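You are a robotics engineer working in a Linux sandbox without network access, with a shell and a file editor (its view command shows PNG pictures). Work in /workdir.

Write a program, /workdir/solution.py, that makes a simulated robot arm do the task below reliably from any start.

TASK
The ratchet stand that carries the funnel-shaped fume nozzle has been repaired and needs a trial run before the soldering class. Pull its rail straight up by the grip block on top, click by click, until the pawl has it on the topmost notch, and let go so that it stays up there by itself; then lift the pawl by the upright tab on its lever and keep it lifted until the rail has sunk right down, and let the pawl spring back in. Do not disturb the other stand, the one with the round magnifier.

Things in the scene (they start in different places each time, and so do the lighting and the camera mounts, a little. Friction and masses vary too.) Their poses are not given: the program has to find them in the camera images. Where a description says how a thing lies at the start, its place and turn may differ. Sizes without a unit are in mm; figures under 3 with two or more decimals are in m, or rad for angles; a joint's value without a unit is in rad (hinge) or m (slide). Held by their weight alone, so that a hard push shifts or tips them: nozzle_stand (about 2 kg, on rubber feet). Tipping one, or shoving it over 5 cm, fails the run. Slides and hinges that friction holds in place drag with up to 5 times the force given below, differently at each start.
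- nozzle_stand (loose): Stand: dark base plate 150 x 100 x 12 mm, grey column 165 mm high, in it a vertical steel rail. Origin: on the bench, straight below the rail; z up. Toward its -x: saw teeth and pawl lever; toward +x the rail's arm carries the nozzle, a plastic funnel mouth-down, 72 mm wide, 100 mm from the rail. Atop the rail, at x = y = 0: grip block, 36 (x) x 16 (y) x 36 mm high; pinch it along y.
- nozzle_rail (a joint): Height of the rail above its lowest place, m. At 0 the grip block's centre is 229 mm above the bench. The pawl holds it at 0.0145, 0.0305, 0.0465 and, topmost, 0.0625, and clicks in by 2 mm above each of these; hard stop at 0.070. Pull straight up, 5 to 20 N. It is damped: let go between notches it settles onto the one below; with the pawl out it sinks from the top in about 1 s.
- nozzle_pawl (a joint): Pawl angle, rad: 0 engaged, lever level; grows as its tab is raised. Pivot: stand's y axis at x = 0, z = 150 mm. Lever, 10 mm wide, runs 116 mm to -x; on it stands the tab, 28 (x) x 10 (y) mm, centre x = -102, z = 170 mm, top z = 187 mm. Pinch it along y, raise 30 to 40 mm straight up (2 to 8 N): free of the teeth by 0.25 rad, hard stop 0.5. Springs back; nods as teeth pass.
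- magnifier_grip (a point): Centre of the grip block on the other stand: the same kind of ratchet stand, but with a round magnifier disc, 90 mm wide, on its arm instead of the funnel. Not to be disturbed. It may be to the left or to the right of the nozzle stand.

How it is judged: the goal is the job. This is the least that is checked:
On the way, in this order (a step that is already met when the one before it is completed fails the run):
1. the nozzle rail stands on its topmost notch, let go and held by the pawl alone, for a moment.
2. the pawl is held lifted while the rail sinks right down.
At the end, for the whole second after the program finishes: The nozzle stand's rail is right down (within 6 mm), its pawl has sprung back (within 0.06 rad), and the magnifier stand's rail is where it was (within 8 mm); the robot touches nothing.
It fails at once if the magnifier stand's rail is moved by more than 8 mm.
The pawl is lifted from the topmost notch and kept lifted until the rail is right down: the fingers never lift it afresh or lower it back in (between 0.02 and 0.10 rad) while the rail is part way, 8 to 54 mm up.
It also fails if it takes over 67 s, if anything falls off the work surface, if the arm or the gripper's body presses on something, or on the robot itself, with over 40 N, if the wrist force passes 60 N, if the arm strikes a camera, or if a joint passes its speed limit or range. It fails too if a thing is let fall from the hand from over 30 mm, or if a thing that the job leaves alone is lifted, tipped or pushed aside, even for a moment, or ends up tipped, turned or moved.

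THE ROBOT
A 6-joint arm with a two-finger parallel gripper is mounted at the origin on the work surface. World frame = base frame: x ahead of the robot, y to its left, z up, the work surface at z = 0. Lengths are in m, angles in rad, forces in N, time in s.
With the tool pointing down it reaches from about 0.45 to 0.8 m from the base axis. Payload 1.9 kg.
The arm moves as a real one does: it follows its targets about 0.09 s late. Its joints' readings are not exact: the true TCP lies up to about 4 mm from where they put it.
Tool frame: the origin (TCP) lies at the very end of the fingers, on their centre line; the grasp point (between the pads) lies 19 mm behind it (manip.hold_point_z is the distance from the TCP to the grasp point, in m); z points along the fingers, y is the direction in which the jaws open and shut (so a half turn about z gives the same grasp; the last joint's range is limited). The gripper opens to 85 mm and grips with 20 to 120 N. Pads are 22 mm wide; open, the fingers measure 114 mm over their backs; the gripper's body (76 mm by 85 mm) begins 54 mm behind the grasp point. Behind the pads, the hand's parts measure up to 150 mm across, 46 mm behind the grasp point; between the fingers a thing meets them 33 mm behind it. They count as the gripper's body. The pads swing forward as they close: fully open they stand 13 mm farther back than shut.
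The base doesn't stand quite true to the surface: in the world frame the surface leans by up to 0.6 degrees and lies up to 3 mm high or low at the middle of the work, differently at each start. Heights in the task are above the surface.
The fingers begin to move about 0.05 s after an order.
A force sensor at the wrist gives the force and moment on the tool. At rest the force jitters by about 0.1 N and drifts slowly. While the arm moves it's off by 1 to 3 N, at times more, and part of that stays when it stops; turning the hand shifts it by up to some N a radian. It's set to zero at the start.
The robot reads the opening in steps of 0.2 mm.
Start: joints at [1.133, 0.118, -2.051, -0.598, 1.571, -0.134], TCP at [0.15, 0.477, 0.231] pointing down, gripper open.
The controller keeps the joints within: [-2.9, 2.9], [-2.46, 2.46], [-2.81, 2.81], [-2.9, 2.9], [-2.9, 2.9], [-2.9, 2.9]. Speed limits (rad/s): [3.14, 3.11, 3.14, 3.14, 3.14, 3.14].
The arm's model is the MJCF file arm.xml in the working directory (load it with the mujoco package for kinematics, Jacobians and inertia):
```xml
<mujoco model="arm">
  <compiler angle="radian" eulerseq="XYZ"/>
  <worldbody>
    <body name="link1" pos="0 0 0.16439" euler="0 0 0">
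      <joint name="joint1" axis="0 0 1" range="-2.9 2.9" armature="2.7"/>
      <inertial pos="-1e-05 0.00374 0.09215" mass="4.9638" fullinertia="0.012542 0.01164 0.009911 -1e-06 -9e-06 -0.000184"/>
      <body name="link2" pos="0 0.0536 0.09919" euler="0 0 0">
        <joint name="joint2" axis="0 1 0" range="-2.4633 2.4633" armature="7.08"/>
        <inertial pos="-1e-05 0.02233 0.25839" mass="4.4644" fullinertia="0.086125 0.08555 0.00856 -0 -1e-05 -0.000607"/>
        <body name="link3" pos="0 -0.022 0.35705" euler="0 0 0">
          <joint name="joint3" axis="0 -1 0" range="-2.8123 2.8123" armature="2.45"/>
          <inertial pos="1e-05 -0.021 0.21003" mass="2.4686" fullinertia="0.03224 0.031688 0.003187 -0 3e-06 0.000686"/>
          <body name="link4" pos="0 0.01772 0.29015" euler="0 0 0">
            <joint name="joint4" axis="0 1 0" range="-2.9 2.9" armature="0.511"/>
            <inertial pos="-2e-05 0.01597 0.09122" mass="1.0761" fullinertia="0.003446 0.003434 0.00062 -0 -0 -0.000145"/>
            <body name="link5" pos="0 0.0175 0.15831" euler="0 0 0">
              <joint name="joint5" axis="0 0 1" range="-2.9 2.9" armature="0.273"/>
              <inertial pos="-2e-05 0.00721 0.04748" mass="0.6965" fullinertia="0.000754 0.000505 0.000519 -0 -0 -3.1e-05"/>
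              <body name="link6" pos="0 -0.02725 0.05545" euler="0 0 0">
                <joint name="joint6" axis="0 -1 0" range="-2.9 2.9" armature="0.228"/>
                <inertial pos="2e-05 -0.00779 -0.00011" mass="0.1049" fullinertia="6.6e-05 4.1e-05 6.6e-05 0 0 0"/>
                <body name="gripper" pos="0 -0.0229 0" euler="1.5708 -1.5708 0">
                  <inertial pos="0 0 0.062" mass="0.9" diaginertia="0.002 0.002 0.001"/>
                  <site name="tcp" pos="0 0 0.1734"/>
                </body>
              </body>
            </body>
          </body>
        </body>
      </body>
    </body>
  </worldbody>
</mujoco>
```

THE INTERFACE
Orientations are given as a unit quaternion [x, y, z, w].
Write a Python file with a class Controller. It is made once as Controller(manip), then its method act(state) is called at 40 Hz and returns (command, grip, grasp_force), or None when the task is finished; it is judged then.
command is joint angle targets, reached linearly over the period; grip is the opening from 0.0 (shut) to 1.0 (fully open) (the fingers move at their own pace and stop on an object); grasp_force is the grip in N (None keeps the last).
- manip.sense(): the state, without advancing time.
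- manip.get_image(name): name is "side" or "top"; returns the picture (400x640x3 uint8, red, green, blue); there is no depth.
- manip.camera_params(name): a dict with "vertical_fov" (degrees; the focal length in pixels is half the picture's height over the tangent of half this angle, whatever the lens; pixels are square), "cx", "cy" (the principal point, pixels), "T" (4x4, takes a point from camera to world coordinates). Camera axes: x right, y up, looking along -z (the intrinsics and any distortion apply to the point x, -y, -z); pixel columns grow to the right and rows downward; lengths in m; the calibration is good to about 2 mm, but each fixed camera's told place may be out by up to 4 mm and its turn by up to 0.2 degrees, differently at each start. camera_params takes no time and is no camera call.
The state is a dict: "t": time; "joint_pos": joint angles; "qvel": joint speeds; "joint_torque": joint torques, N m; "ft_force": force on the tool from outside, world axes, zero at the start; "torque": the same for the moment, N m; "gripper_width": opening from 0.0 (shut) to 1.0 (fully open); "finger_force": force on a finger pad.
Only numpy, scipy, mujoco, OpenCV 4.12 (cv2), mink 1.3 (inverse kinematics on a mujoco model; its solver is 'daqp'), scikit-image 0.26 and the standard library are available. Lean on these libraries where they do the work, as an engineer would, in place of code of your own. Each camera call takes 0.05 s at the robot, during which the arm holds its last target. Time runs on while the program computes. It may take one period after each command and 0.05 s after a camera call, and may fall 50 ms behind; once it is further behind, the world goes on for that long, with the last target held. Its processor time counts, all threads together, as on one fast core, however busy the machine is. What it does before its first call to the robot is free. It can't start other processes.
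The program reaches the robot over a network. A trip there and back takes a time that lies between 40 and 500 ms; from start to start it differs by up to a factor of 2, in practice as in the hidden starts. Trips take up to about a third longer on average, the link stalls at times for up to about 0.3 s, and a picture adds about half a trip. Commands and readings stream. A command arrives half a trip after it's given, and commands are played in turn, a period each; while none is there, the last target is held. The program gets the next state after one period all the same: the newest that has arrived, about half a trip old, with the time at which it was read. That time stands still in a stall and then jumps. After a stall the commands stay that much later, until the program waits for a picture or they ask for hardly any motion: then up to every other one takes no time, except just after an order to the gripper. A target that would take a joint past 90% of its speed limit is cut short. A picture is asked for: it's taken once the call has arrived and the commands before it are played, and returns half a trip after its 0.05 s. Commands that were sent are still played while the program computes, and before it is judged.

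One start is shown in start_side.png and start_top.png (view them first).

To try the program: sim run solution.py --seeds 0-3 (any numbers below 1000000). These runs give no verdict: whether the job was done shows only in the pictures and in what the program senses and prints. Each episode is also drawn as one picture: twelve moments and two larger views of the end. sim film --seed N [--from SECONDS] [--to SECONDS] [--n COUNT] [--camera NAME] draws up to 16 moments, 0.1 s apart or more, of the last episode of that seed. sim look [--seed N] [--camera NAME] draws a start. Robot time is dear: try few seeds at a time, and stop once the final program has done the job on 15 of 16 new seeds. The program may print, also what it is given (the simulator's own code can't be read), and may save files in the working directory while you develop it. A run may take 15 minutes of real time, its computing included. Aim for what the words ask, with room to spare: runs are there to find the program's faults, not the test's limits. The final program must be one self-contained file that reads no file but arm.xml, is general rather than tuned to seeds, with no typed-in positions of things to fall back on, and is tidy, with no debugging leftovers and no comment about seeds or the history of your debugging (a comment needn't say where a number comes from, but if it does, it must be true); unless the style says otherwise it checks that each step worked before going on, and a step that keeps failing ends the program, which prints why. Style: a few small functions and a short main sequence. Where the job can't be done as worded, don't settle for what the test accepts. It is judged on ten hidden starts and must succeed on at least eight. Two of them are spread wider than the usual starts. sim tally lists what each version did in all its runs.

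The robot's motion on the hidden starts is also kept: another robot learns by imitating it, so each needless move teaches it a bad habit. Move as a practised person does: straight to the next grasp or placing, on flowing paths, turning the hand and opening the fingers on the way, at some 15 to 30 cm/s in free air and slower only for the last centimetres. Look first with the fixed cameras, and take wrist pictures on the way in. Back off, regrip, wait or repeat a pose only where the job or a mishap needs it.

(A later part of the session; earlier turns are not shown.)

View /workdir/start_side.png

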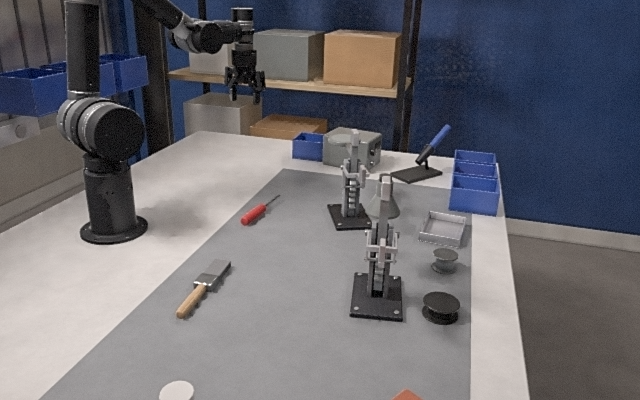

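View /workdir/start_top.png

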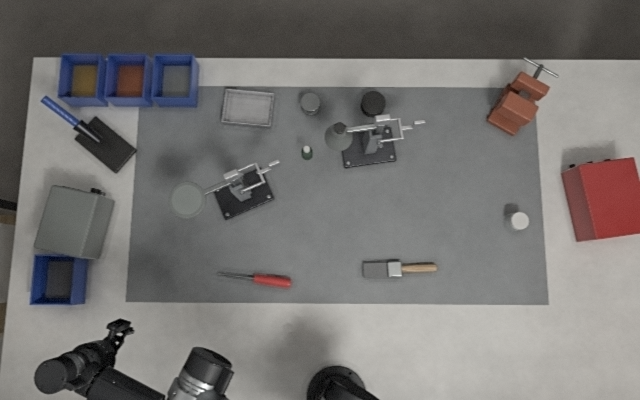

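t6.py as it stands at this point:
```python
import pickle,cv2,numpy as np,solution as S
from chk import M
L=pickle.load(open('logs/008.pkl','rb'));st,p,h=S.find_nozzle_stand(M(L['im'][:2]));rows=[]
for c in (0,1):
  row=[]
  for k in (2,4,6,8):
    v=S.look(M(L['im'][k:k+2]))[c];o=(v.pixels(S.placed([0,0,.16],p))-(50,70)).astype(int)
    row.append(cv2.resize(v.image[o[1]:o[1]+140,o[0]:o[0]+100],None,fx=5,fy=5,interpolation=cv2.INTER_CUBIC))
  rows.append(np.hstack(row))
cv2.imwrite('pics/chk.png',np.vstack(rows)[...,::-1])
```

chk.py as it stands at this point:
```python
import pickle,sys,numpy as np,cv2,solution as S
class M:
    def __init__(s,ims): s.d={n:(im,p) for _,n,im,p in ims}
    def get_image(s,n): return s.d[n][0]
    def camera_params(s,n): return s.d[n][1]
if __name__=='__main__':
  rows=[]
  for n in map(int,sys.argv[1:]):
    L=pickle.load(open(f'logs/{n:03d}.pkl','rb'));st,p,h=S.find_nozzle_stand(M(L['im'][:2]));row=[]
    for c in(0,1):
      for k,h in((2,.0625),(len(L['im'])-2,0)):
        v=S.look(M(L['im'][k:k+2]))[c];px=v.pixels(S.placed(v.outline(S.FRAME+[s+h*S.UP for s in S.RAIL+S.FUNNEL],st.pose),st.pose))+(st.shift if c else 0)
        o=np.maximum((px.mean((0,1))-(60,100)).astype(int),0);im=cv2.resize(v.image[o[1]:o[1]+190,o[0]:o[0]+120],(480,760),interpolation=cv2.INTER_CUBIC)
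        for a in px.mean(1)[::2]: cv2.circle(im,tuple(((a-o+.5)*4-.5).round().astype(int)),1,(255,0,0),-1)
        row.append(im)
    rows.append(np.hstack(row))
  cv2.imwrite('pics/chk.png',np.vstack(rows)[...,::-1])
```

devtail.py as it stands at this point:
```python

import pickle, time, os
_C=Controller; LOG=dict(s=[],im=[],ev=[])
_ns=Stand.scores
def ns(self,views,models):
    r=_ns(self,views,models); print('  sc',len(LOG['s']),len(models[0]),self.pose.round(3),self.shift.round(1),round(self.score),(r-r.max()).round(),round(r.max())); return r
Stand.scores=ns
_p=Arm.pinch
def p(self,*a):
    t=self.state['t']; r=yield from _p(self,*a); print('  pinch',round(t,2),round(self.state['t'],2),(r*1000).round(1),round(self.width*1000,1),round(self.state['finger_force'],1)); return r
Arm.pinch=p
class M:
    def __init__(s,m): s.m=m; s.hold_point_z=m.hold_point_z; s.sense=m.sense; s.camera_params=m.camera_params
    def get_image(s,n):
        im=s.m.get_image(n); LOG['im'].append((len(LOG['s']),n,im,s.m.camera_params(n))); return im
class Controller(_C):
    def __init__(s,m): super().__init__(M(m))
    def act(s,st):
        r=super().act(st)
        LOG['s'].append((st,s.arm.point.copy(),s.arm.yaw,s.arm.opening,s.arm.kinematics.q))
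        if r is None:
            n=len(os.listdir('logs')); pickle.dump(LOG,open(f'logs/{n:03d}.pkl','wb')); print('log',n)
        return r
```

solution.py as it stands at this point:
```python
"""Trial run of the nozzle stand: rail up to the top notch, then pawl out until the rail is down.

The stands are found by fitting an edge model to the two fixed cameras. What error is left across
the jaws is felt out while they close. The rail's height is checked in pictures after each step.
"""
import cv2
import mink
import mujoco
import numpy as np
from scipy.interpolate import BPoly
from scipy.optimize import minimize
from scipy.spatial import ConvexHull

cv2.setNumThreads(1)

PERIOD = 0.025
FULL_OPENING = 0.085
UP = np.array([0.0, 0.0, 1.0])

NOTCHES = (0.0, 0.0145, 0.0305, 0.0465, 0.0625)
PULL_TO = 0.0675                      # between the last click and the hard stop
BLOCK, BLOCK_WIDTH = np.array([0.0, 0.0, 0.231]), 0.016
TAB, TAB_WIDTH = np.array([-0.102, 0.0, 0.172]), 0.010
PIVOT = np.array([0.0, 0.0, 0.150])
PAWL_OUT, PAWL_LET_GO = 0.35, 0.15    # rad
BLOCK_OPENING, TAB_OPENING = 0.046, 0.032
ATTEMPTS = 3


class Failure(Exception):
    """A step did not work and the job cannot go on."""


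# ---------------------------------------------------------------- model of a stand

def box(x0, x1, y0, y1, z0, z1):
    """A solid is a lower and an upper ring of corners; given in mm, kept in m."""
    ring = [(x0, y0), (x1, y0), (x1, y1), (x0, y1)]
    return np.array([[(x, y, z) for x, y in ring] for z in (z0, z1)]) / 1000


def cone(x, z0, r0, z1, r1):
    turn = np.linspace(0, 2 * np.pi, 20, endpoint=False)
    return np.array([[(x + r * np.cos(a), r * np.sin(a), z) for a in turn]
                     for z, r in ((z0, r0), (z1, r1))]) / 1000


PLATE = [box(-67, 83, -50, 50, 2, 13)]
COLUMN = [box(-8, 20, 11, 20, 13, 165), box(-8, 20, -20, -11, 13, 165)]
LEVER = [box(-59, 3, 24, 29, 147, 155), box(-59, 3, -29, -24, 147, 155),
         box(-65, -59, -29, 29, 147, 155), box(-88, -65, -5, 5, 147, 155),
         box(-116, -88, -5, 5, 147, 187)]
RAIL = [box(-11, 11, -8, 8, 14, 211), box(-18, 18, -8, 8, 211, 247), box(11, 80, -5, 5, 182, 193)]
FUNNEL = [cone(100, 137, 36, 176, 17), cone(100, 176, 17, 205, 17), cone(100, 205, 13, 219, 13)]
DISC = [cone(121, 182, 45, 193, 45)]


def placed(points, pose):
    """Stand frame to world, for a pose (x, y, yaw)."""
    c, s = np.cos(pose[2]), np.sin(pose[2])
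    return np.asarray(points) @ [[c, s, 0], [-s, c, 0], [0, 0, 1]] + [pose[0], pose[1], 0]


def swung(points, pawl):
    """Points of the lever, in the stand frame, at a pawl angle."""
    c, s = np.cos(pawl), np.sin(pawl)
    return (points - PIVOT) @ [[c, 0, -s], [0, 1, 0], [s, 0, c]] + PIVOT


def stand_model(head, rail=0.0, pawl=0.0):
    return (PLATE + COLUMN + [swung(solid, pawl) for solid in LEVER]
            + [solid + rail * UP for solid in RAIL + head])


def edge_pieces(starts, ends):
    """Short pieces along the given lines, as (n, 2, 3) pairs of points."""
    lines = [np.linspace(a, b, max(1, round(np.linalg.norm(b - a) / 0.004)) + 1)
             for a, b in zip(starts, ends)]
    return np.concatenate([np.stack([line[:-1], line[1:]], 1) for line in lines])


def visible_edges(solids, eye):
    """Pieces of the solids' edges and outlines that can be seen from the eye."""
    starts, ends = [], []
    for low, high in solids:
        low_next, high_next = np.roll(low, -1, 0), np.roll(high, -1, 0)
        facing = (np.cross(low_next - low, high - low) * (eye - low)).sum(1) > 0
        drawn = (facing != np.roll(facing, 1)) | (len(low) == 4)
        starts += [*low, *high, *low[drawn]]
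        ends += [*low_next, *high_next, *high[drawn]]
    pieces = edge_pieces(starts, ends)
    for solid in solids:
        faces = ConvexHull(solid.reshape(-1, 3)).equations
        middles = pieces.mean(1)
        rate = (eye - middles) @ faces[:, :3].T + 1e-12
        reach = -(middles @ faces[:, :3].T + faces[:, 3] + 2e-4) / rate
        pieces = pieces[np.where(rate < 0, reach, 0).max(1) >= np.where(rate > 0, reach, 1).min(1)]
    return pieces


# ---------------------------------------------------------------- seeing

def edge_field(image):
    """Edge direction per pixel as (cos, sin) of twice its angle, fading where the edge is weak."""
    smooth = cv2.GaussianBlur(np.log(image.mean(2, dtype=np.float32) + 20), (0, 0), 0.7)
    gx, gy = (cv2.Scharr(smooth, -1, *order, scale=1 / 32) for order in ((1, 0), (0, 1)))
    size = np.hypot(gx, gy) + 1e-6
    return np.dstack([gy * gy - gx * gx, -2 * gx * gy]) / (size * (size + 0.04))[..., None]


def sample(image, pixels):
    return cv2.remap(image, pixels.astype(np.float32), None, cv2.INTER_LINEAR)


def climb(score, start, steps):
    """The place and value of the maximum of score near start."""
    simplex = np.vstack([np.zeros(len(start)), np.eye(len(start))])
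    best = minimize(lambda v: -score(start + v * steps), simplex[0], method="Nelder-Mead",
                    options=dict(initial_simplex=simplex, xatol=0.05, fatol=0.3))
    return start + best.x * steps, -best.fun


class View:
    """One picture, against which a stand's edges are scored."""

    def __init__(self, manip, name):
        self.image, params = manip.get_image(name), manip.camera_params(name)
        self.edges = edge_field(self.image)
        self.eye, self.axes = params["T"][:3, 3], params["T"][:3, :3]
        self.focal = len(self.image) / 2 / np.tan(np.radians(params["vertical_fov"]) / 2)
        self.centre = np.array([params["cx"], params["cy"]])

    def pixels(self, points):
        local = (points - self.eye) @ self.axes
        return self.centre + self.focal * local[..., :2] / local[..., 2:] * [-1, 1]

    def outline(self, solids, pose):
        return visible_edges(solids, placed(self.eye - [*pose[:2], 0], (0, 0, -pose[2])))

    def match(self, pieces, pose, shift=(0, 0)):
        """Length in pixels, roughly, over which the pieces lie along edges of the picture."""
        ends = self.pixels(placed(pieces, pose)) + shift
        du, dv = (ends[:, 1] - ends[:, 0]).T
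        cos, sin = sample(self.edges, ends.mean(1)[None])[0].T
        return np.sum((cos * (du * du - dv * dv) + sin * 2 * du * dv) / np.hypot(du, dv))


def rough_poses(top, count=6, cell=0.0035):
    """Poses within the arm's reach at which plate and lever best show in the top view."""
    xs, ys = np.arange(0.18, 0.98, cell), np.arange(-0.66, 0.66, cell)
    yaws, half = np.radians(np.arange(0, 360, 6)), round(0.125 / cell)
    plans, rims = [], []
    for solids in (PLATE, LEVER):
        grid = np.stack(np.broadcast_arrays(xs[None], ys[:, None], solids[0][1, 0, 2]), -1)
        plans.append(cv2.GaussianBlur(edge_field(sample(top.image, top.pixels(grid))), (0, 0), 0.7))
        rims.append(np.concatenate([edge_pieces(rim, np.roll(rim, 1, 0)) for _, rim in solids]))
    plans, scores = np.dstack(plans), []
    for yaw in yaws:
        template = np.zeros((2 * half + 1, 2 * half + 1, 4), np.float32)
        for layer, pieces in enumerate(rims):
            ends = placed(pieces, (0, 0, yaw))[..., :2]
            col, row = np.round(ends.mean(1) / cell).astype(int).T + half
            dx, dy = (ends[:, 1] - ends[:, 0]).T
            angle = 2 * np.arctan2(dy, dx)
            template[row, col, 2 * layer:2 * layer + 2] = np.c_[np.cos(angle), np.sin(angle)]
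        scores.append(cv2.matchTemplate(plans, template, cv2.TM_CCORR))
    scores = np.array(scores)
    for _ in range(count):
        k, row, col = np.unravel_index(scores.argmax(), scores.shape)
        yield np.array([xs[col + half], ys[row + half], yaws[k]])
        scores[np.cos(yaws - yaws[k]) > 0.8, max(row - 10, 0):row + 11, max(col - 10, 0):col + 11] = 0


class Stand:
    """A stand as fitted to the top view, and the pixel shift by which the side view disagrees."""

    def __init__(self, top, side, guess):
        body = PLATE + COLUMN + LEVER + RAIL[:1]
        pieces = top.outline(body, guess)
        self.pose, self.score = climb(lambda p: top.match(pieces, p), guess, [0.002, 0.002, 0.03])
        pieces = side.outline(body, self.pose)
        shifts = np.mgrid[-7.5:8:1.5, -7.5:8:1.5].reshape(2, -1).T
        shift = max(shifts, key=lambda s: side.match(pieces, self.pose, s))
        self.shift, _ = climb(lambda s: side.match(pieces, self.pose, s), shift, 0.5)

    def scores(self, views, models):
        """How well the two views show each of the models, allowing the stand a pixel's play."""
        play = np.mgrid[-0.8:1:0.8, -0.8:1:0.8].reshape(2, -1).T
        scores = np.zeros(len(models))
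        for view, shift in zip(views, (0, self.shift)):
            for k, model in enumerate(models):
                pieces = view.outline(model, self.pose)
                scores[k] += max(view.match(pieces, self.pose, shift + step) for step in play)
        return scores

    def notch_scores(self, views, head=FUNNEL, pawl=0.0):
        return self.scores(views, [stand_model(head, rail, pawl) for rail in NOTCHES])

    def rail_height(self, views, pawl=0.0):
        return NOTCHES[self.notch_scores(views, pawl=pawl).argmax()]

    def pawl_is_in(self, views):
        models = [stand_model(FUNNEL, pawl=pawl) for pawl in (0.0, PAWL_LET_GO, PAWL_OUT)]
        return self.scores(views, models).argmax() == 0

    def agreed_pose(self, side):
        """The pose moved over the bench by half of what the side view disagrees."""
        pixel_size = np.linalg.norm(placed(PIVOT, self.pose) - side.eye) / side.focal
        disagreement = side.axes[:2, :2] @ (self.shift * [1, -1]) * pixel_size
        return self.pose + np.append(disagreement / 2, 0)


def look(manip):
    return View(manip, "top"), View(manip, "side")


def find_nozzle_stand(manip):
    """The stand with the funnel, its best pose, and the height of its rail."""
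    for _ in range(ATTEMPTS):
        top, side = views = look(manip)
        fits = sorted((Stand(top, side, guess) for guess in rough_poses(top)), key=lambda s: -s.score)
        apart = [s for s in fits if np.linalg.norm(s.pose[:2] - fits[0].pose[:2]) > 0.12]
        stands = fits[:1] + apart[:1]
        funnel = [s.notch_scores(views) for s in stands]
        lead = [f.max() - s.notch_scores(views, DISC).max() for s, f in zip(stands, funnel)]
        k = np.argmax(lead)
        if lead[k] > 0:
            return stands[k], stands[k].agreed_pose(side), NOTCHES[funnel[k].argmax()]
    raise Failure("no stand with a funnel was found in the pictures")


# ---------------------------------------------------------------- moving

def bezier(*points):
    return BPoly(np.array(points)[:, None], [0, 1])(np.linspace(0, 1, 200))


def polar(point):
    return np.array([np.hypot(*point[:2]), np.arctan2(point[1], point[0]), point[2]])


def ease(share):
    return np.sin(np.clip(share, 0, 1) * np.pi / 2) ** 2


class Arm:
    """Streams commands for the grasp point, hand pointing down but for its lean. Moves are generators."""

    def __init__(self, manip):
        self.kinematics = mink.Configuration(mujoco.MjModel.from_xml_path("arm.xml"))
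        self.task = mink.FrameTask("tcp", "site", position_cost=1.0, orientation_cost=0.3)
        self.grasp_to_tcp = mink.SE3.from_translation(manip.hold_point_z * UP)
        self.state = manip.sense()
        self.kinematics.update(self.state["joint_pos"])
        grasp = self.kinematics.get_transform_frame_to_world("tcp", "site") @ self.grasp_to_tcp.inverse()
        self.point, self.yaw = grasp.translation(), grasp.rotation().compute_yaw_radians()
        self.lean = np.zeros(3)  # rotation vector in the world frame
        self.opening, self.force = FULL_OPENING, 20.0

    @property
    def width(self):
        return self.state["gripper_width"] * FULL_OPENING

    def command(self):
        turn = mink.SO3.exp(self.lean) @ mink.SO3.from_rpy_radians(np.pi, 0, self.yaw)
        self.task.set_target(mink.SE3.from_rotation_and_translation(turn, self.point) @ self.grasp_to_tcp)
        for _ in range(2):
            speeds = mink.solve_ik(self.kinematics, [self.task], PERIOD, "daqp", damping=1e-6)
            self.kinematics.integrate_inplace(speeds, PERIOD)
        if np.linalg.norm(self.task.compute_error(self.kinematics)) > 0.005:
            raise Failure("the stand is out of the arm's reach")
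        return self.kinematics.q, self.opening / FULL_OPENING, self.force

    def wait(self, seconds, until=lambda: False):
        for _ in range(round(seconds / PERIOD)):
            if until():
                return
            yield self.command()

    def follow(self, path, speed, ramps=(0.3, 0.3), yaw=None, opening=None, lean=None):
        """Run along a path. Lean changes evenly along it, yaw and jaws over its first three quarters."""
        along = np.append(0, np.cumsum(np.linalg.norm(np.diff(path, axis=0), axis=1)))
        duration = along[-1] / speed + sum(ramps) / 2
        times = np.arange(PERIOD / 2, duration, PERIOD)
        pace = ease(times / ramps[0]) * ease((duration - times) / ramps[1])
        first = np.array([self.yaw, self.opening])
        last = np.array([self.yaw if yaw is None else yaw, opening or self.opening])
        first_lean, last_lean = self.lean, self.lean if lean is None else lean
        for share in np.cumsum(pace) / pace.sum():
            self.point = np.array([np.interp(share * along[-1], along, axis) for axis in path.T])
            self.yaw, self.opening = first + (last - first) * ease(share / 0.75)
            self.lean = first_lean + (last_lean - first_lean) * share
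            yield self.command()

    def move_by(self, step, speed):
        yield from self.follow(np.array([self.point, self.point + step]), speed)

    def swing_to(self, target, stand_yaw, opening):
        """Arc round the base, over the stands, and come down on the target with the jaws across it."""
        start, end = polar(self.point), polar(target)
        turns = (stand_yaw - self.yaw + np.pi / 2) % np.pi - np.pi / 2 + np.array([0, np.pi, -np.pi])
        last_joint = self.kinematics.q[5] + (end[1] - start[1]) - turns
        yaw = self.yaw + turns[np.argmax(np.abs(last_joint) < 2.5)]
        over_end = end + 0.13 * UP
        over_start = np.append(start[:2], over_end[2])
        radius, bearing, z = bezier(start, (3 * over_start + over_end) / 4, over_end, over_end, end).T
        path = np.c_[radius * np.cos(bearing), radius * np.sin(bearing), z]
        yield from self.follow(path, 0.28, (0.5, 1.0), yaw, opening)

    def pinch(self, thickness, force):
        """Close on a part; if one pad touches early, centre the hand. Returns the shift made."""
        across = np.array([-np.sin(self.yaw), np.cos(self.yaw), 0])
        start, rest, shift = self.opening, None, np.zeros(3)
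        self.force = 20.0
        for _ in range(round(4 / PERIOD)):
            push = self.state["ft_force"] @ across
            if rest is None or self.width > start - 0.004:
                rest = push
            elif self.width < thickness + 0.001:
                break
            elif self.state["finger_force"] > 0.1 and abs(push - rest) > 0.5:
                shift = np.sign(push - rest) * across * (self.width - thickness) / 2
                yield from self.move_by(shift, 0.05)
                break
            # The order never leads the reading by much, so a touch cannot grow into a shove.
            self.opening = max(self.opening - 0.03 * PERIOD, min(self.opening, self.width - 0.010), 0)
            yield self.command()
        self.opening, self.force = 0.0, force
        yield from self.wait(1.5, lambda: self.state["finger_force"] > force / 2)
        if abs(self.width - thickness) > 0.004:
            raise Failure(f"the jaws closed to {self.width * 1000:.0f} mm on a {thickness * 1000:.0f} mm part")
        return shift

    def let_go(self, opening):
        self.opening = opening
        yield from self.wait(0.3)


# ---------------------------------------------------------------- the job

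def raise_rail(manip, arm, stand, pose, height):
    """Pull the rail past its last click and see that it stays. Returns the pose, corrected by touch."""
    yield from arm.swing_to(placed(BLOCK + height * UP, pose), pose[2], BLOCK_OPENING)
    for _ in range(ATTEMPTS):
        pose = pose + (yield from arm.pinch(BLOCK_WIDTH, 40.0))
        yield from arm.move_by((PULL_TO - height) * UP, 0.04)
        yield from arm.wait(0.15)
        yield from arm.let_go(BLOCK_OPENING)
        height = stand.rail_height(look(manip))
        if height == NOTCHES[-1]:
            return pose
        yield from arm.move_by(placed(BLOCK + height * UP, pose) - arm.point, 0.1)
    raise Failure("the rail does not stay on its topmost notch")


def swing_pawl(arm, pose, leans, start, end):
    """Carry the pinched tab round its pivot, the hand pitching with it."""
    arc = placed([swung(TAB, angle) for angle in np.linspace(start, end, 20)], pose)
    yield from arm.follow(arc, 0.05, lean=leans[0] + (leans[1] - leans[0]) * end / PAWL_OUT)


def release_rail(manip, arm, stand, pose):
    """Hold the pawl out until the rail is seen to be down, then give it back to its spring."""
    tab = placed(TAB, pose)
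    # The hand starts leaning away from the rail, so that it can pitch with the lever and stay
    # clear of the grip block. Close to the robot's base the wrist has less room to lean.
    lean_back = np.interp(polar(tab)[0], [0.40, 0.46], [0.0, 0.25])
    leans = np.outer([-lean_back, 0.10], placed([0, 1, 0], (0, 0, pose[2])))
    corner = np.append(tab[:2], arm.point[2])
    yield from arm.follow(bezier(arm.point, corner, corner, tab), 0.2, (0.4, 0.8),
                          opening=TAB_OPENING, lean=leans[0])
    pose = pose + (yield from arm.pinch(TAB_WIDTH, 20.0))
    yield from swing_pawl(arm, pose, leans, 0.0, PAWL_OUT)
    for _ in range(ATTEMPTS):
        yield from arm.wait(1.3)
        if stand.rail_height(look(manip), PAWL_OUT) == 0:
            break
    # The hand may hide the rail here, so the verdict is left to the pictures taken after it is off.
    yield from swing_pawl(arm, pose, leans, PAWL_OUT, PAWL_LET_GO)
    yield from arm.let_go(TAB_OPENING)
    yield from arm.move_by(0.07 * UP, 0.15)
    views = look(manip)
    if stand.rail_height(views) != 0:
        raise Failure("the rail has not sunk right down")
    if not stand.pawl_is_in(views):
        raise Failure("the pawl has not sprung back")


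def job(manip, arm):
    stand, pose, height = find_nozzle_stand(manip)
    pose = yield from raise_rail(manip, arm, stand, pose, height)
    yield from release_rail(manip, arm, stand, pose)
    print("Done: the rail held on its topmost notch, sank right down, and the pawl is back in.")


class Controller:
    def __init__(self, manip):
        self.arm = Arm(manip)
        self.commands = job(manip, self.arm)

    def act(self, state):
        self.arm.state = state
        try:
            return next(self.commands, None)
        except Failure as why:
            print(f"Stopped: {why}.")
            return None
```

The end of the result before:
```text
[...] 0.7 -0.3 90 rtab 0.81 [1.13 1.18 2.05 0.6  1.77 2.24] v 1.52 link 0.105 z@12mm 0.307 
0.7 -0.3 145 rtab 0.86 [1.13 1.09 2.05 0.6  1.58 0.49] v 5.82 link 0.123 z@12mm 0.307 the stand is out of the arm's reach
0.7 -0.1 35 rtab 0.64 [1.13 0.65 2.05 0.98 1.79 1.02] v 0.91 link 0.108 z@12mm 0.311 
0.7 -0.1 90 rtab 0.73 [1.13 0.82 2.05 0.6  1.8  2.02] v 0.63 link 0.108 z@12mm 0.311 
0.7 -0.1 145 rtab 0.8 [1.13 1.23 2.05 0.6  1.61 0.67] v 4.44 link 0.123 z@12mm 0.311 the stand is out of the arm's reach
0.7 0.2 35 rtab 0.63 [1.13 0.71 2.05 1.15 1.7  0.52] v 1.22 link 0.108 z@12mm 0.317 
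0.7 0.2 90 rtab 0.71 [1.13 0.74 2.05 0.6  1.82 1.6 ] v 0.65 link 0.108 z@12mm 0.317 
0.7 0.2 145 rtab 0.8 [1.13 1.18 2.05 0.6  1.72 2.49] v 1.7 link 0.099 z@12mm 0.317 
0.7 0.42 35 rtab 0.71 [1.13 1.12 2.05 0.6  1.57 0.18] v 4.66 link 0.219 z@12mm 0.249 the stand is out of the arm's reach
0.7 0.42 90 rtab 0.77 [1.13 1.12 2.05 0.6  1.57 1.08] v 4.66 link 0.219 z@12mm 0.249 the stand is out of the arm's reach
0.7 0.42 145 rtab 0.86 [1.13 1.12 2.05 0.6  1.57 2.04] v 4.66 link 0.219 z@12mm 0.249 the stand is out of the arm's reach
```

```bash
cd /workdir; python - <<'E'
s=open('solution.py').read()
def rep(a,b):
    global s
    assert s.count(a)==1,a
    s=s.replace(a,b)
rep("Close to the robot's base the wrist has less room to lean.","At either end of the arm's reach the wrist has less room to lean.")
rep("[0.40, 0.46], [0.0, 0.25])","[0.40, 0.46, 0.74, 0.80], [0.0, 0.25, 0.25, 0.0])")
open('solution.py','w').write(s)
E
sim run solution.py --seeds 100-107
cat > t8.py <<'E'
import pickle,numpy as np,solution as S
from chk import M
for n in range(2,9):
    L=pickle.load(open(f'logs/{n:03d}.pkl','rb'));v0=S.look(M(L['im'][:2]));v1=S.look(M(L['im'][-2:]))
    fits=sorted((S.Stand(*v0,g) for g in S.rough_poses(v0[0])),key=lambda s:-s.score)[:2];out=[]
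    for s in fits:
        head=max((S.FUNNEL,S.DISC),key=lambda h:s.notch_scores(v0,h).max());r=[]
        for v in (v0,v1):
            e=[w.outline(S.PLATE+S.COLUMN+S.LEVER,s.pose) for w in v]
            r.append(S.climb(lambda p:v[0].match(e[0],p)+v[1].match(e[1],p,s.shift),s.pose,[.001,.001,.01])[0])
        out.append(('nozzle' if head is S.FUNNEL else 'magnif',((r[1]-r[0])*[1e3,1e3,57.3]).round(1).tolist(),int(s.notch_scores(v0,head).argmax()),int(s.notch_scores(v1,head).argmax())))
    print(n,sorted(out))
E
python t8.py
```

```text
seed 100: ran (18.41 s, 1.73 s of it while the program computed)
  peaks (forces smoothed over 0.04 s; joint_speed as a share of its limit): {'wrist_N': 12.99, 'joint_speed': 0.25}
  printed:
    Done: the rail held on its topmost notch, sank right down, and the pawl is back in.
seed 101: stopped at 18.51 s: the arm or the gripper's body pressed on something with over 40 N (gripper body/arm wrist3 on nozzle_rail_c11) (18.51 s, 1.71 s of it while the program computed)
  peaks (forces smoothed over 0.04 s; joint_speed as a share of its limit): {'wrist_N': 41.51, 'joint_speed': 0.24}
  printed:
    Stopped: the rail does not stay on its topmost notch.
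seed 102: ran (20.23 s, 1.89 s of it while the program computed)
  peaks (forces smoothed over 0.04 s; joint_speed as a share of its limit): {'wrist_N': 12.05, 'joint_speed': 0.34}
  printed:
    Done: the rail held on its topmost notch, sank right down, and the pawl is back in.
seed 103: ran (19.32 s, 1.77 s of it while the program computed)
  peaks (forces smoothed over 0.04 s; joint_speed as a share of its limit): {'wrist_N': 12.88, 'joint_speed': 0.29}
  printed:
    Done: the rail held on its topmost notch, sank right down, and the pawl is back in.
seed 104: ran (17.39 s, 1.73 s of it while the program computed)
  peaks (forces smoothed over 0.04 s; joint_speed as a share of its limit): {'wrist_N': 11.1, 'joint_speed': 0.27}
  printed:
    Done: the rail held on its topmost notch, sank right down, and the pawl is back in.
seed 105: ran (22.29 s, 2.04 s of it while the program computed)
  peaks (forces smoothed over 0.04 s; joint_speed as a share of its limit): {'wrist_N': 12.31, 'joint_speed': 0.28}
  printed:
    Done: the rail held on its topmost notch, sank right down, and the pawl is back in.
seed 106: ran (19.47 s, 1.79 s of it while the program computed)
  peaks (forces smoothed over 0.04 s; joint_speed as a share of its limit): {'wrist_N': 12.18, 'joint_speed': 0.19}
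  printed:
    Done: the rail held on its topmost notch, sank right down, and the pawl is back in.
seed 107: ran (17.92 s, 1.82 s of it while the program computed)
  peaks (forces smoothed over 0.04 s; joint_speed as a share of its limit): {'wrist_N': 11.15, 'joint_speed': 0.39}
  printed:
    Done: the rail held on its topmost notch, sank right down, and the pawl is back in.
seed 100 drawn, picture: /workdir/pics/film_25_100.png
seed 101 drawn, picture: /workdir/pics/film_25_101.png
seed 102 drawn, picture: /workdir/pics/film_25_102.png
seed 103 drawn, picture: /workdir/pics/film_25_103.png
seed 104 drawn, picture: /workdir/pics/film_25_104.png
seed 105 drawn, picture: /workdir/pics/film_25_105.png
seed 106 drawn, picture: /workdir/pics/film_25_106.png
seed 107 drawn, picture: /workdir/pics/film_25_107.png
8 run
2 [('magnif', [0.1, 0.2, 0.1], 0, 0), ('nozzle', [-1.4, -0.2, 0.4], 1, 0)]
3 [('magnif', [0.0, 0.0, 0.0], 0, 0), ('nozzle', [-1.9, 0.2, 0.5], 1, 0)]
4 [('magnif', [-0.2, -0.0, 0.1], 0, 0), ('nozzle', [1.2, -0.9, 1.8], 1, 0)]
5 [('magnif', [0.0, 0.0, -0.0], 0, 0), ('nozzle', [0.0, -0.1, 0.1], 1, 0)]
6 [('magnif', [-0.2, -0.1, 0.1], 0, 0), ('nozzle', [0.2, -0.1, 0.2], 1, 0)]
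7 [('magnif', [-0.1, -0.0, 0.0], 0, 0), ('nozzle', [-0.9, 0.3, 0.3], 1, 0)]
8 [('magnif', [0.0, -0.1, -0.0], 0, 0), ('nozzle', [-0.9, 0.4, 0.5], 1, 0)]
```

```bash
cd /workdir; cat solution.py devtail.py > dev.py; sed -i 's/if r is None:/if r is None or len(LOG["im"])==4 and not LOG["ev"] and st["t"]>12 and not LOG["ev"].append(1) and os.path.exists("early"):/' dev.py; touch early; sim run dev.py --seeds 101; rm early; ls logs
```

View /workdir/pics/film_25_101.png

```text
seed 101: ran (19.44 s, 1.75 s of it while the program computed)
  peaks (forces smoothed over 0.04 s; joint_speed as a share of its limit): {'wrist_N': 13.44, 'joint_speed': 0.24}
  printed:
      sc 0 14 [0.563 0.249 1.692] [1.4 2.7] 355 [  0. -55. -89. -56. -77.] 612
      sc 0 14 [ 0.624 -0.056  1.68 ] [-1.1  2. ] 336 [-107.    0. -168. -156. -212.] 1111
      sc 0 12 [0.563 0.249 1.692] [1.4 2.7] 355 [   0.  -85. -115. -108. -167.] 685
      sc 0 12 [ 0.624 -0.056  1.68 ] [-1.1  2. ] 336 [-26.   0. -68. -36. -92.] 956
      pinch 5.48 7.16 [ 0.7  0.1 -0. ] 15.8 20.1
      sc 303 14 [ 0.624 -0.056  1.68 ] [-1.1  2. ] 336 [-138. -108.  -84.  -20.    0.] 757
    log 9
      pinch 11.6 12.73 [-1.8 -0.2  0. ] 9.9 21.2
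      sc 506 14 [ 0.624 -0.056  1.68 ] [-1.1  2. ] 336 [   0. -107. -132. -208. -260.] 845
      sc 578 14 [ 0.624 -0.056  1.68 ] [-1.1  2. ] 336 [   0. -122. -137. -213. -272.] 1078
      sc 578 14 [ 0.624 -0.056  1.68 ] [-1.1  2. ] 336 [   0.  -89. -176.] 1078
    Done: the rail held on its topmost notch, sank right down, and the pawl is back in.
    log 10
seed 101 drawn, picture: /workdir/pics/film_26_101.png
1 run
000.pkl
001.pkl
002.pkl
003.pkl
004.pkl
005.pkl
006.pkl
007.pkl
008.pkl
009.pkl
010.pkl
```

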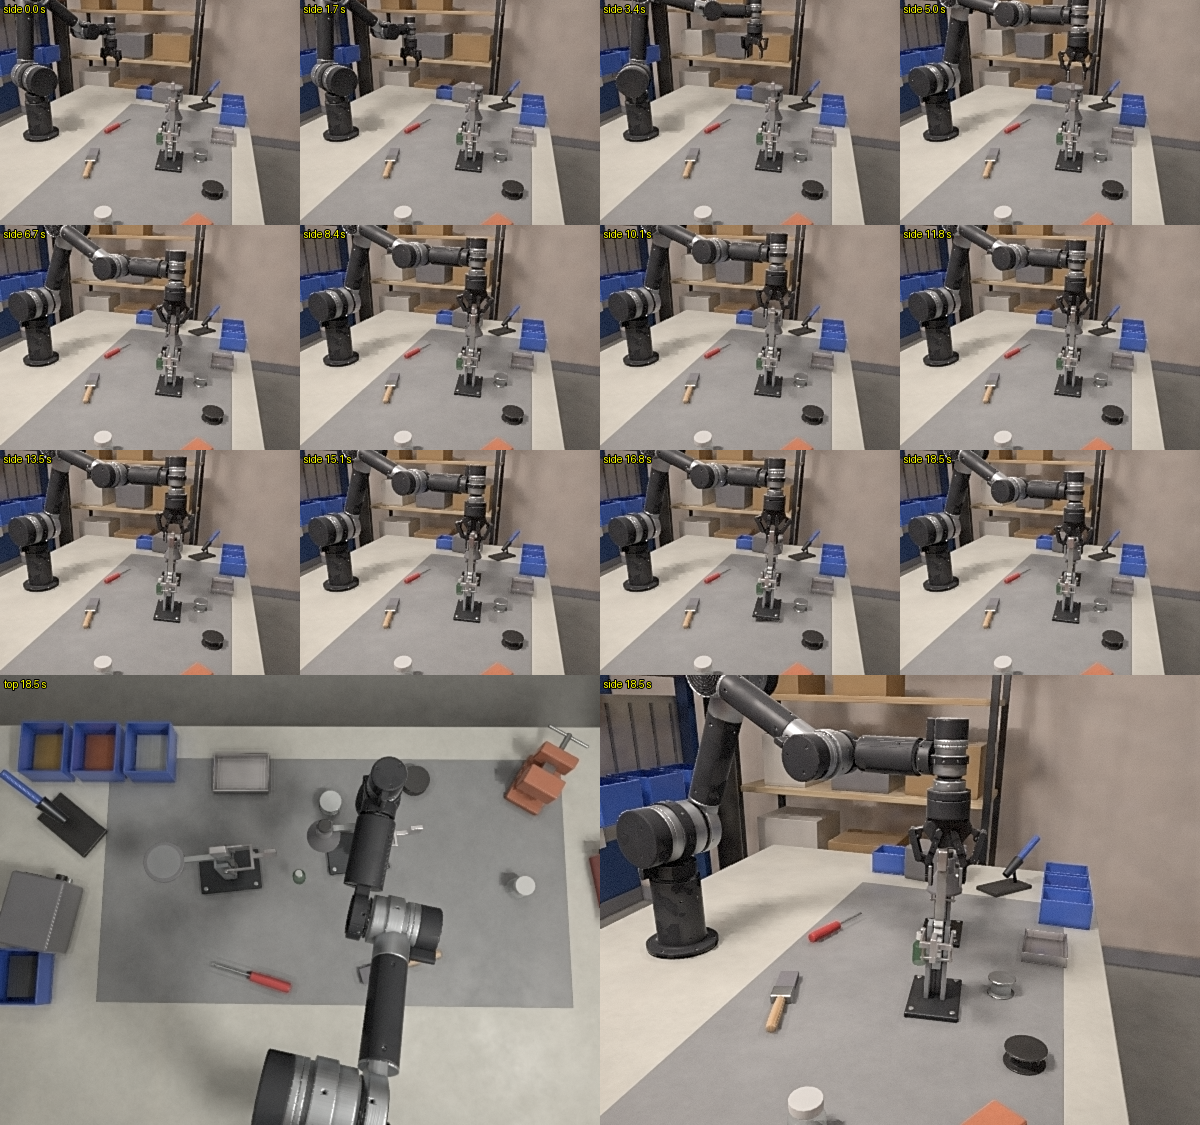

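```bash
cd /workdir; cat > t6.py <<'E'
import pickle,cv2,numpy as np,solution as S
from chk import M
L=pickle.load(open('logs/010.pkl','rb'));st,p,h=S.find_nozzle_stand(M(L['im'][:2]));rows=[]
for c in (0,1):
  row=[]
  for k,h in ((0,None),(2,None),(2,.0625),(2,.0465)):
    v=S.look(M(L['im'][k:k+2]))[c];o=(v.pixels(S.placed([0,0,.16],p))-(50,85)).astype(int)
    im=cv2.resize(v.image[o[1]:o[1]+170,o[0]:o[0]+100],None,fx=5,fy=5,interpolation=cv2.INTER_CUBIC)
    if h:
        e=v.outline(S.stand_model(S.FUNNEL,h),st.pose);print(c,h,v.match(e,st.pose,st.shift*c))
        for a in (v.pixels(S.placed(e,st.pose))+st.shift*c).mean(1): cv2.circle(im,tuple(((a-o+.5)*5-.5).round().astype(int)),1,(255,0,0),-1)
    row.append(im)
  rows.append(np.hstack(row))
cv2.imwrite('pics/chk.png',np.vstack(rows)[...,::-1])
E
python t6.py
```

View /workdir/pics/chk.png

```text
0 0.0625 152.12159720010226
0 0.0465 201.7268017663188
1 0.0625 411.76742136345797
1 0.0465 409.53890408845774
```

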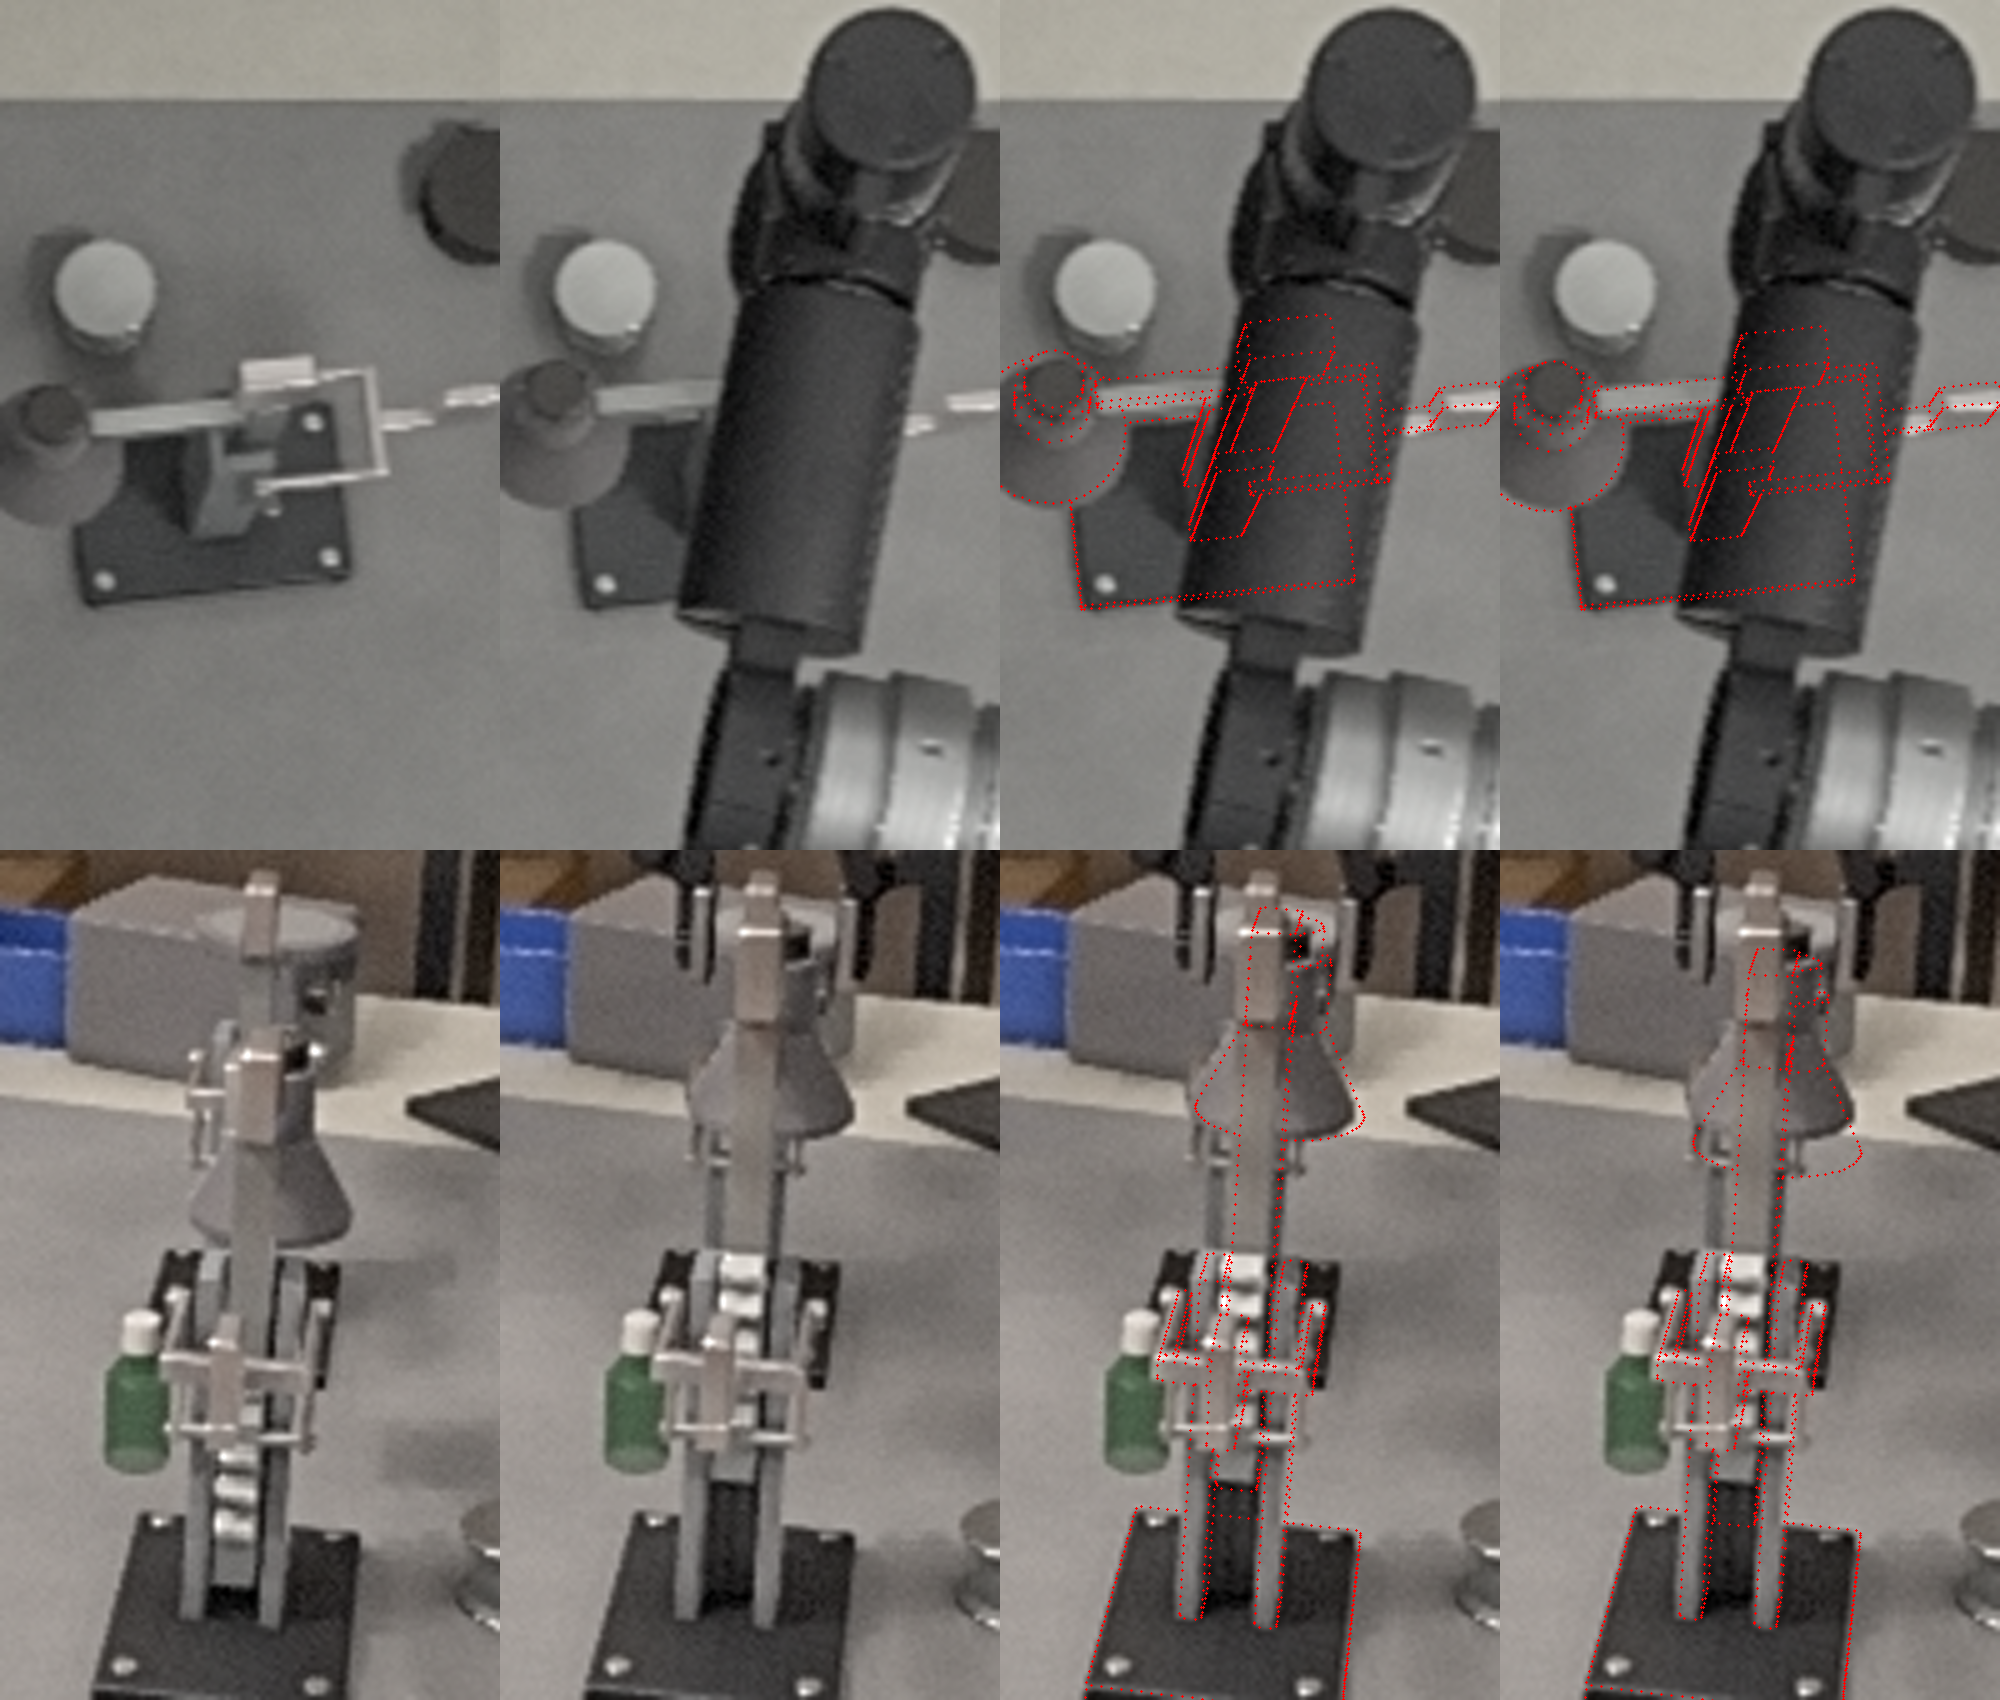

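```bash
cd /workdir; sed -i 's/box(-11, 11, -8, 8, 14, 211)/box(-11, 11, -8, 8, 17, 211)/' solution.py; cat > t9.py <<'E'
import pickle,numpy as np,solution as S,time
from chk import M
rng=np.random.default_rng(0)
def grid(r,s): return np.mgrid[-r:r+.01:s,-r:r+.01:s].reshape(2,-1).T
def moving(e): 
    m=e.mean(1); return (m[:,2]>.13)&(m[:,0]>.021)|(m[:,2]>.2)&(m[:,0]>-.03)
def best(v,e,p,sh,g): return max(v.match(e,p,sh+s) for s in g)
V={'old':lambda v,e,p,sh:best(v,e,p,sh,grid(.8,.8)),
 'all2':lambda v,e,p,sh:best(v,e,p,sh,grid(2,1)),
 'all3':lambda v,e,p,sh:best(v,e,p,sh,grid(3,1)),
 'mov2':lambda v,e,p,sh:best(v,e[moving(e)],p,sh,grid(2,1)),
 'mov3':lambda v,e,p,sh:best(v,e[moving(e)],p,sh,grid(3,1)),
 'split':lambda v,e,p,sh:best(v,e[moving(e)],p,sh,grid(3,1))+best(v,e[~moving(e)],p,sh,grid(2,1))}
out={}
for n in (0,1,2,3,4,5,6,7,8,10):
    L=pickle.load(open(f'logs/{n:03d}.pkl','rb'));st,p,h=S.find_nozzle_stand(M(L['im'][:2]))
    for name,k,true,pw in(('init',0,1,0),('top',2,4,0),('down',6 if n==8 else 4,0,.35)):
        views=S.look(M(L['im'][k:k+2]));E=[[v.outline(S.stand_model(S.FUNNEL,h,pw),st.pose) for h in S.NOTCHES] for v in views]
        for t in range(1 if k==0 else 6):
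            q=st.pose+(t>0)*rng.uniform(-1,1,3)*[.0025,.0025,.02]
            for vn,f in V.items():
                r=np.array([[f(v,e,q,sh) for e in es] for v,es,sh in zip(views,E,(0,st.shift))]).sum(0)
                out.setdefault((name,vn),{}).setdefault(n,[]).append(r[true]-np.delete(r,true).max())
for k,d in out.items(): print(k,[(round(v[0]),round(min(v))) for v in d.values()])
E
time python t9.py
```

```text
('init', 'old') [(175, 175), (57, 57), (118, 118), (118, 118), (57, 57), (154, 154), (183, 183), (195, 195), (69, 69), (105, 105)]
('init', 'all2') [(176, 176), (56, 56), (105, 105), (121, 121), (56, 56), (148, 148), (190, 190), (202, 202), (76, 76), (105, 105)]
('init', 'all3') [(176, 176), (56, 56), (105, 105), (121, 121), (56, 56), (148, 148), (190, 190), (202, 202), (76, 76), (105, 105)]
('init', 'mov2') [(65, 65), (82, 82), (55, 55), (117, 117), (82, 82), (77, 77), (125, 125), (104, 104), (29, 29), (60, 60)]
('init', 'mov3') [(42, 42), (77, 77), (35, 35), (91, 91), (77, 77), (46, 46), (120, 120), (96, 96), (21, 21), (51, 51)]
('init', 'split') [(55, 55), (81, 81), (42, 42), (94, 94), (81, 81), (55, 55), (122, 122), (121, 121), (22, 22), (59, 59)]
('top', 'old') [(148, 141), (81, 70), (102, 55), (102, 31), (98, 85), (151, 138), (270, 224), (244, 201), (64, 58), (25, -62)]
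('top', 'all2') [(148, 145), (61, 61), (103, 80), (104, 93), (91, 78), (148, 129), (266, 227), (236, 222), (63, 62), (44, 19)]
('top', 'all3') [(148, 145), (61, 50), (103, 80), (104, 93), (91, 78), (148, 129), (266, 227), (236, 222), (63, 62), (44, 19)]
('top', 'mov2') [(126, 117), (70, 70), (80, 58), (103, 78), (83, 80), (81, 76), (214, 207), (154, 142), (54, 43), (57, 9)]
('top', 'mov3') [(114, 104), (72, 69), (71, 59), (103, 103), (80, 74), (64, 52), (163, 156), (148, 140), (31, 21), (54, 40)]
('top', 'split') [(120, 111), (75, 70), (68, 56), (104, 104), (85, 79), (67, 55), (177, 170), (150, 146), (31, 22), (48, 40)]
('down', 'old') [(147, 128), (19, 2), (73, 62), (70, 65), (15, 15), (103, 79), (183, 157), (123, 86), (33, 30), (120, 93)]
('down', 'all2') [(144, 125), (22, 4), (67, 46), (67, 59), (27, 20), (72, 50), (192, 129), (107, 86), (31, 24), (76, 55)]
('down', 'all3') [(144, 125), (22, 4), (67, 46), (67, 59), (27, 20), (72, 50), (192, 129), (107, 86), (31, 23), (72, 55)]
('down', 'mov2') [(61, 61), (6, 4), (20, 13), (83, 59), (17, 13), (41, 38), (133, 130), (104, 102), (9, 3), (43, 19)]
('down', 'mov3') [(50, 50), (-4, -4), (13, 5), (83, 69), (9, 7), (36, 35), (112, 108), (95, 87), (1, -2), (0, -5)]
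('down', 'split') [(53, 53), (15, 11), (13, 6), (87, 70), (21, 21), (40, 36), (128, 123), (98, 88), (1, -3), (22, 12)]

real	0m58.480s
user	0m58.833s
sys	0m0.154s
```

```bash
cd /workdir; python - <<'E'
s=open('solution.py').read()
def rep(a,b):
    global s
    assert s.count(a)==1,a
    s=s.replace(a,b)
rep('''allowing the stand a pixel's play."""
        play = np.mgrid[-0.8:1:0.8, -0.8:1:0.8].reshape(2, -1).T''','''with play for a nudge or a leaning bench."""
        play = np.mgrid[-2:3, -2:3].reshape(2, -1).T''')
a=s.index("    for _ in range(ATTEMPTS):\n        pose = pose +");b=s.index('    raise Failure("the rail does not stay')
s=s[:a]+'''    for attempt in range(2):
        if attempt:  # regrip high on the block, which keeps the palm off it
            yield from arm.move_by(placed(BLOCK + (height + 0.006) * UP, pose) - arm.point, 0.1)
        pose = pose + (yield from arm.pinch(BLOCK_WIDTH, 40.0))
        yield from arm.move_by((PULL_TO - height) * UP, 0.04)
        yield from arm.wait(0.15)
        yield from arm.let_go(BLOCK_OPENING)
        scores = stand.notch_scores(look(manip))
        if scores.max() - scores[-1] < CLEAR_LEAD:
            return pose
        height = NOTCHES[scores.argmax()]
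'''+s[b:]
rep("ATTEMPTS = 3\n","CLEAR_LEAD = 20                       # pixels of edge by which a lower notch must beat the topmost\nATTEMPTS = 3\n")
open('solution.py','w').write(s)
E
sim run solution.py --seeds 200-207
```

```text
seed 200: ran (17.76 s, 2.02 s of it while the program computed)
  peaks (forces smoothed over 0.04 s; joint_speed as a share of its limit): {'wrist_N': 11.39, 'joint_speed': 0.32}
  printed:
    Done: the rail held on its topmost notch, sank right down, and the pawl is back in.
seed 201: ran (18.31 s, 2.01 s of it while the program computed)
  peaks (forces smoothed over 0.04 s; joint_speed as a share of its limit): {'wrist_N': 11.59, 'joint_speed': 0.23}
  printed:
    Done: the rail held on its topmost notch, sank right down, and the pawl is back in.
seed 202: ran (17.43 s, 2.01 s of it while the program computed)
  peaks (forces smoothed over 0.04 s; joint_speed as a share of its limit): {'wrist_N': 11.23, 'joint_speed': 0.47}
  printed:
    Done: the rail held on its topmost notch, sank right down, and the pawl is back in.
seed 203: ran (18.2 s, 2.04 s of it while the program computed)
  peaks (forces smoothed over 0.04 s; joint_speed as a share of its limit): {'wrist_N': 11.29, 'joint_speed': 0.28}
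  printed:
    Done: the rail held on its topmost notch, sank right down, and the pawl is back in.
seed 204: ran (22.61 s, 2.31 s of it while the program computed)
  peaks (forces smoothed over 0.04 s; joint_speed as a share of its limit): {'wrist_N': 10.8, 'joint_speed': 0.26}
  printed:
    Done: the rail held on its topmost notch, sank right down, and the pawl is back in.
seed 205: ran (18.85 s, 2.02 s of it while the program computed)
  peaks (forces smoothed over 0.04 s; joint_speed as a share of its limit): {'wrist_N': 13.68, 'joint_speed': 0.27}
  printed:
    Done: the rail held on its topmost notch, sank right down, and the pawl is back in.
seed 206: ran (18.71 s, 2.01 s of it while the program computed)
  peaks (forces smoothed over 0.04 s; joint_speed as a share of its limit): {'wrist_N': 12.89, 'joint_speed': 0.3}
  printed:
    Done: the rail held on its topmost notch, sank right down, and the pawl is back in.
seed 207: ran (21.36 s, 2.27 s of it while the program computed)
  peaks (forces smoothed over 0.04 s; joint_speed as a share of its limit): {'wrist_N': 12.77, 'joint_speed': 0.24}
  printed:
    Done: the rail held on its topmost notch, sank right down, and the pawl is back in.
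seed 200 drawn, picture: /workdir/pics/film_34_200.png
seed 201 drawn, picture: /workdir/pics/film_34_201.png
seed 202 drawn, picture: /workdir/pics/film_34_202.png
seed 203 drawn, picture: /workdir/pics/film_34_203.png
seed 204 drawn, picture: /workdir/pics/film_34_204.png
seed 205 drawn, picture: /workdir/pics/film_34_205.png
seed 206 drawn, picture: /workdir/pics/film_34_206.png
seed 207 drawn, picture: /workdir/pics/film_34_207.png
8 run
```

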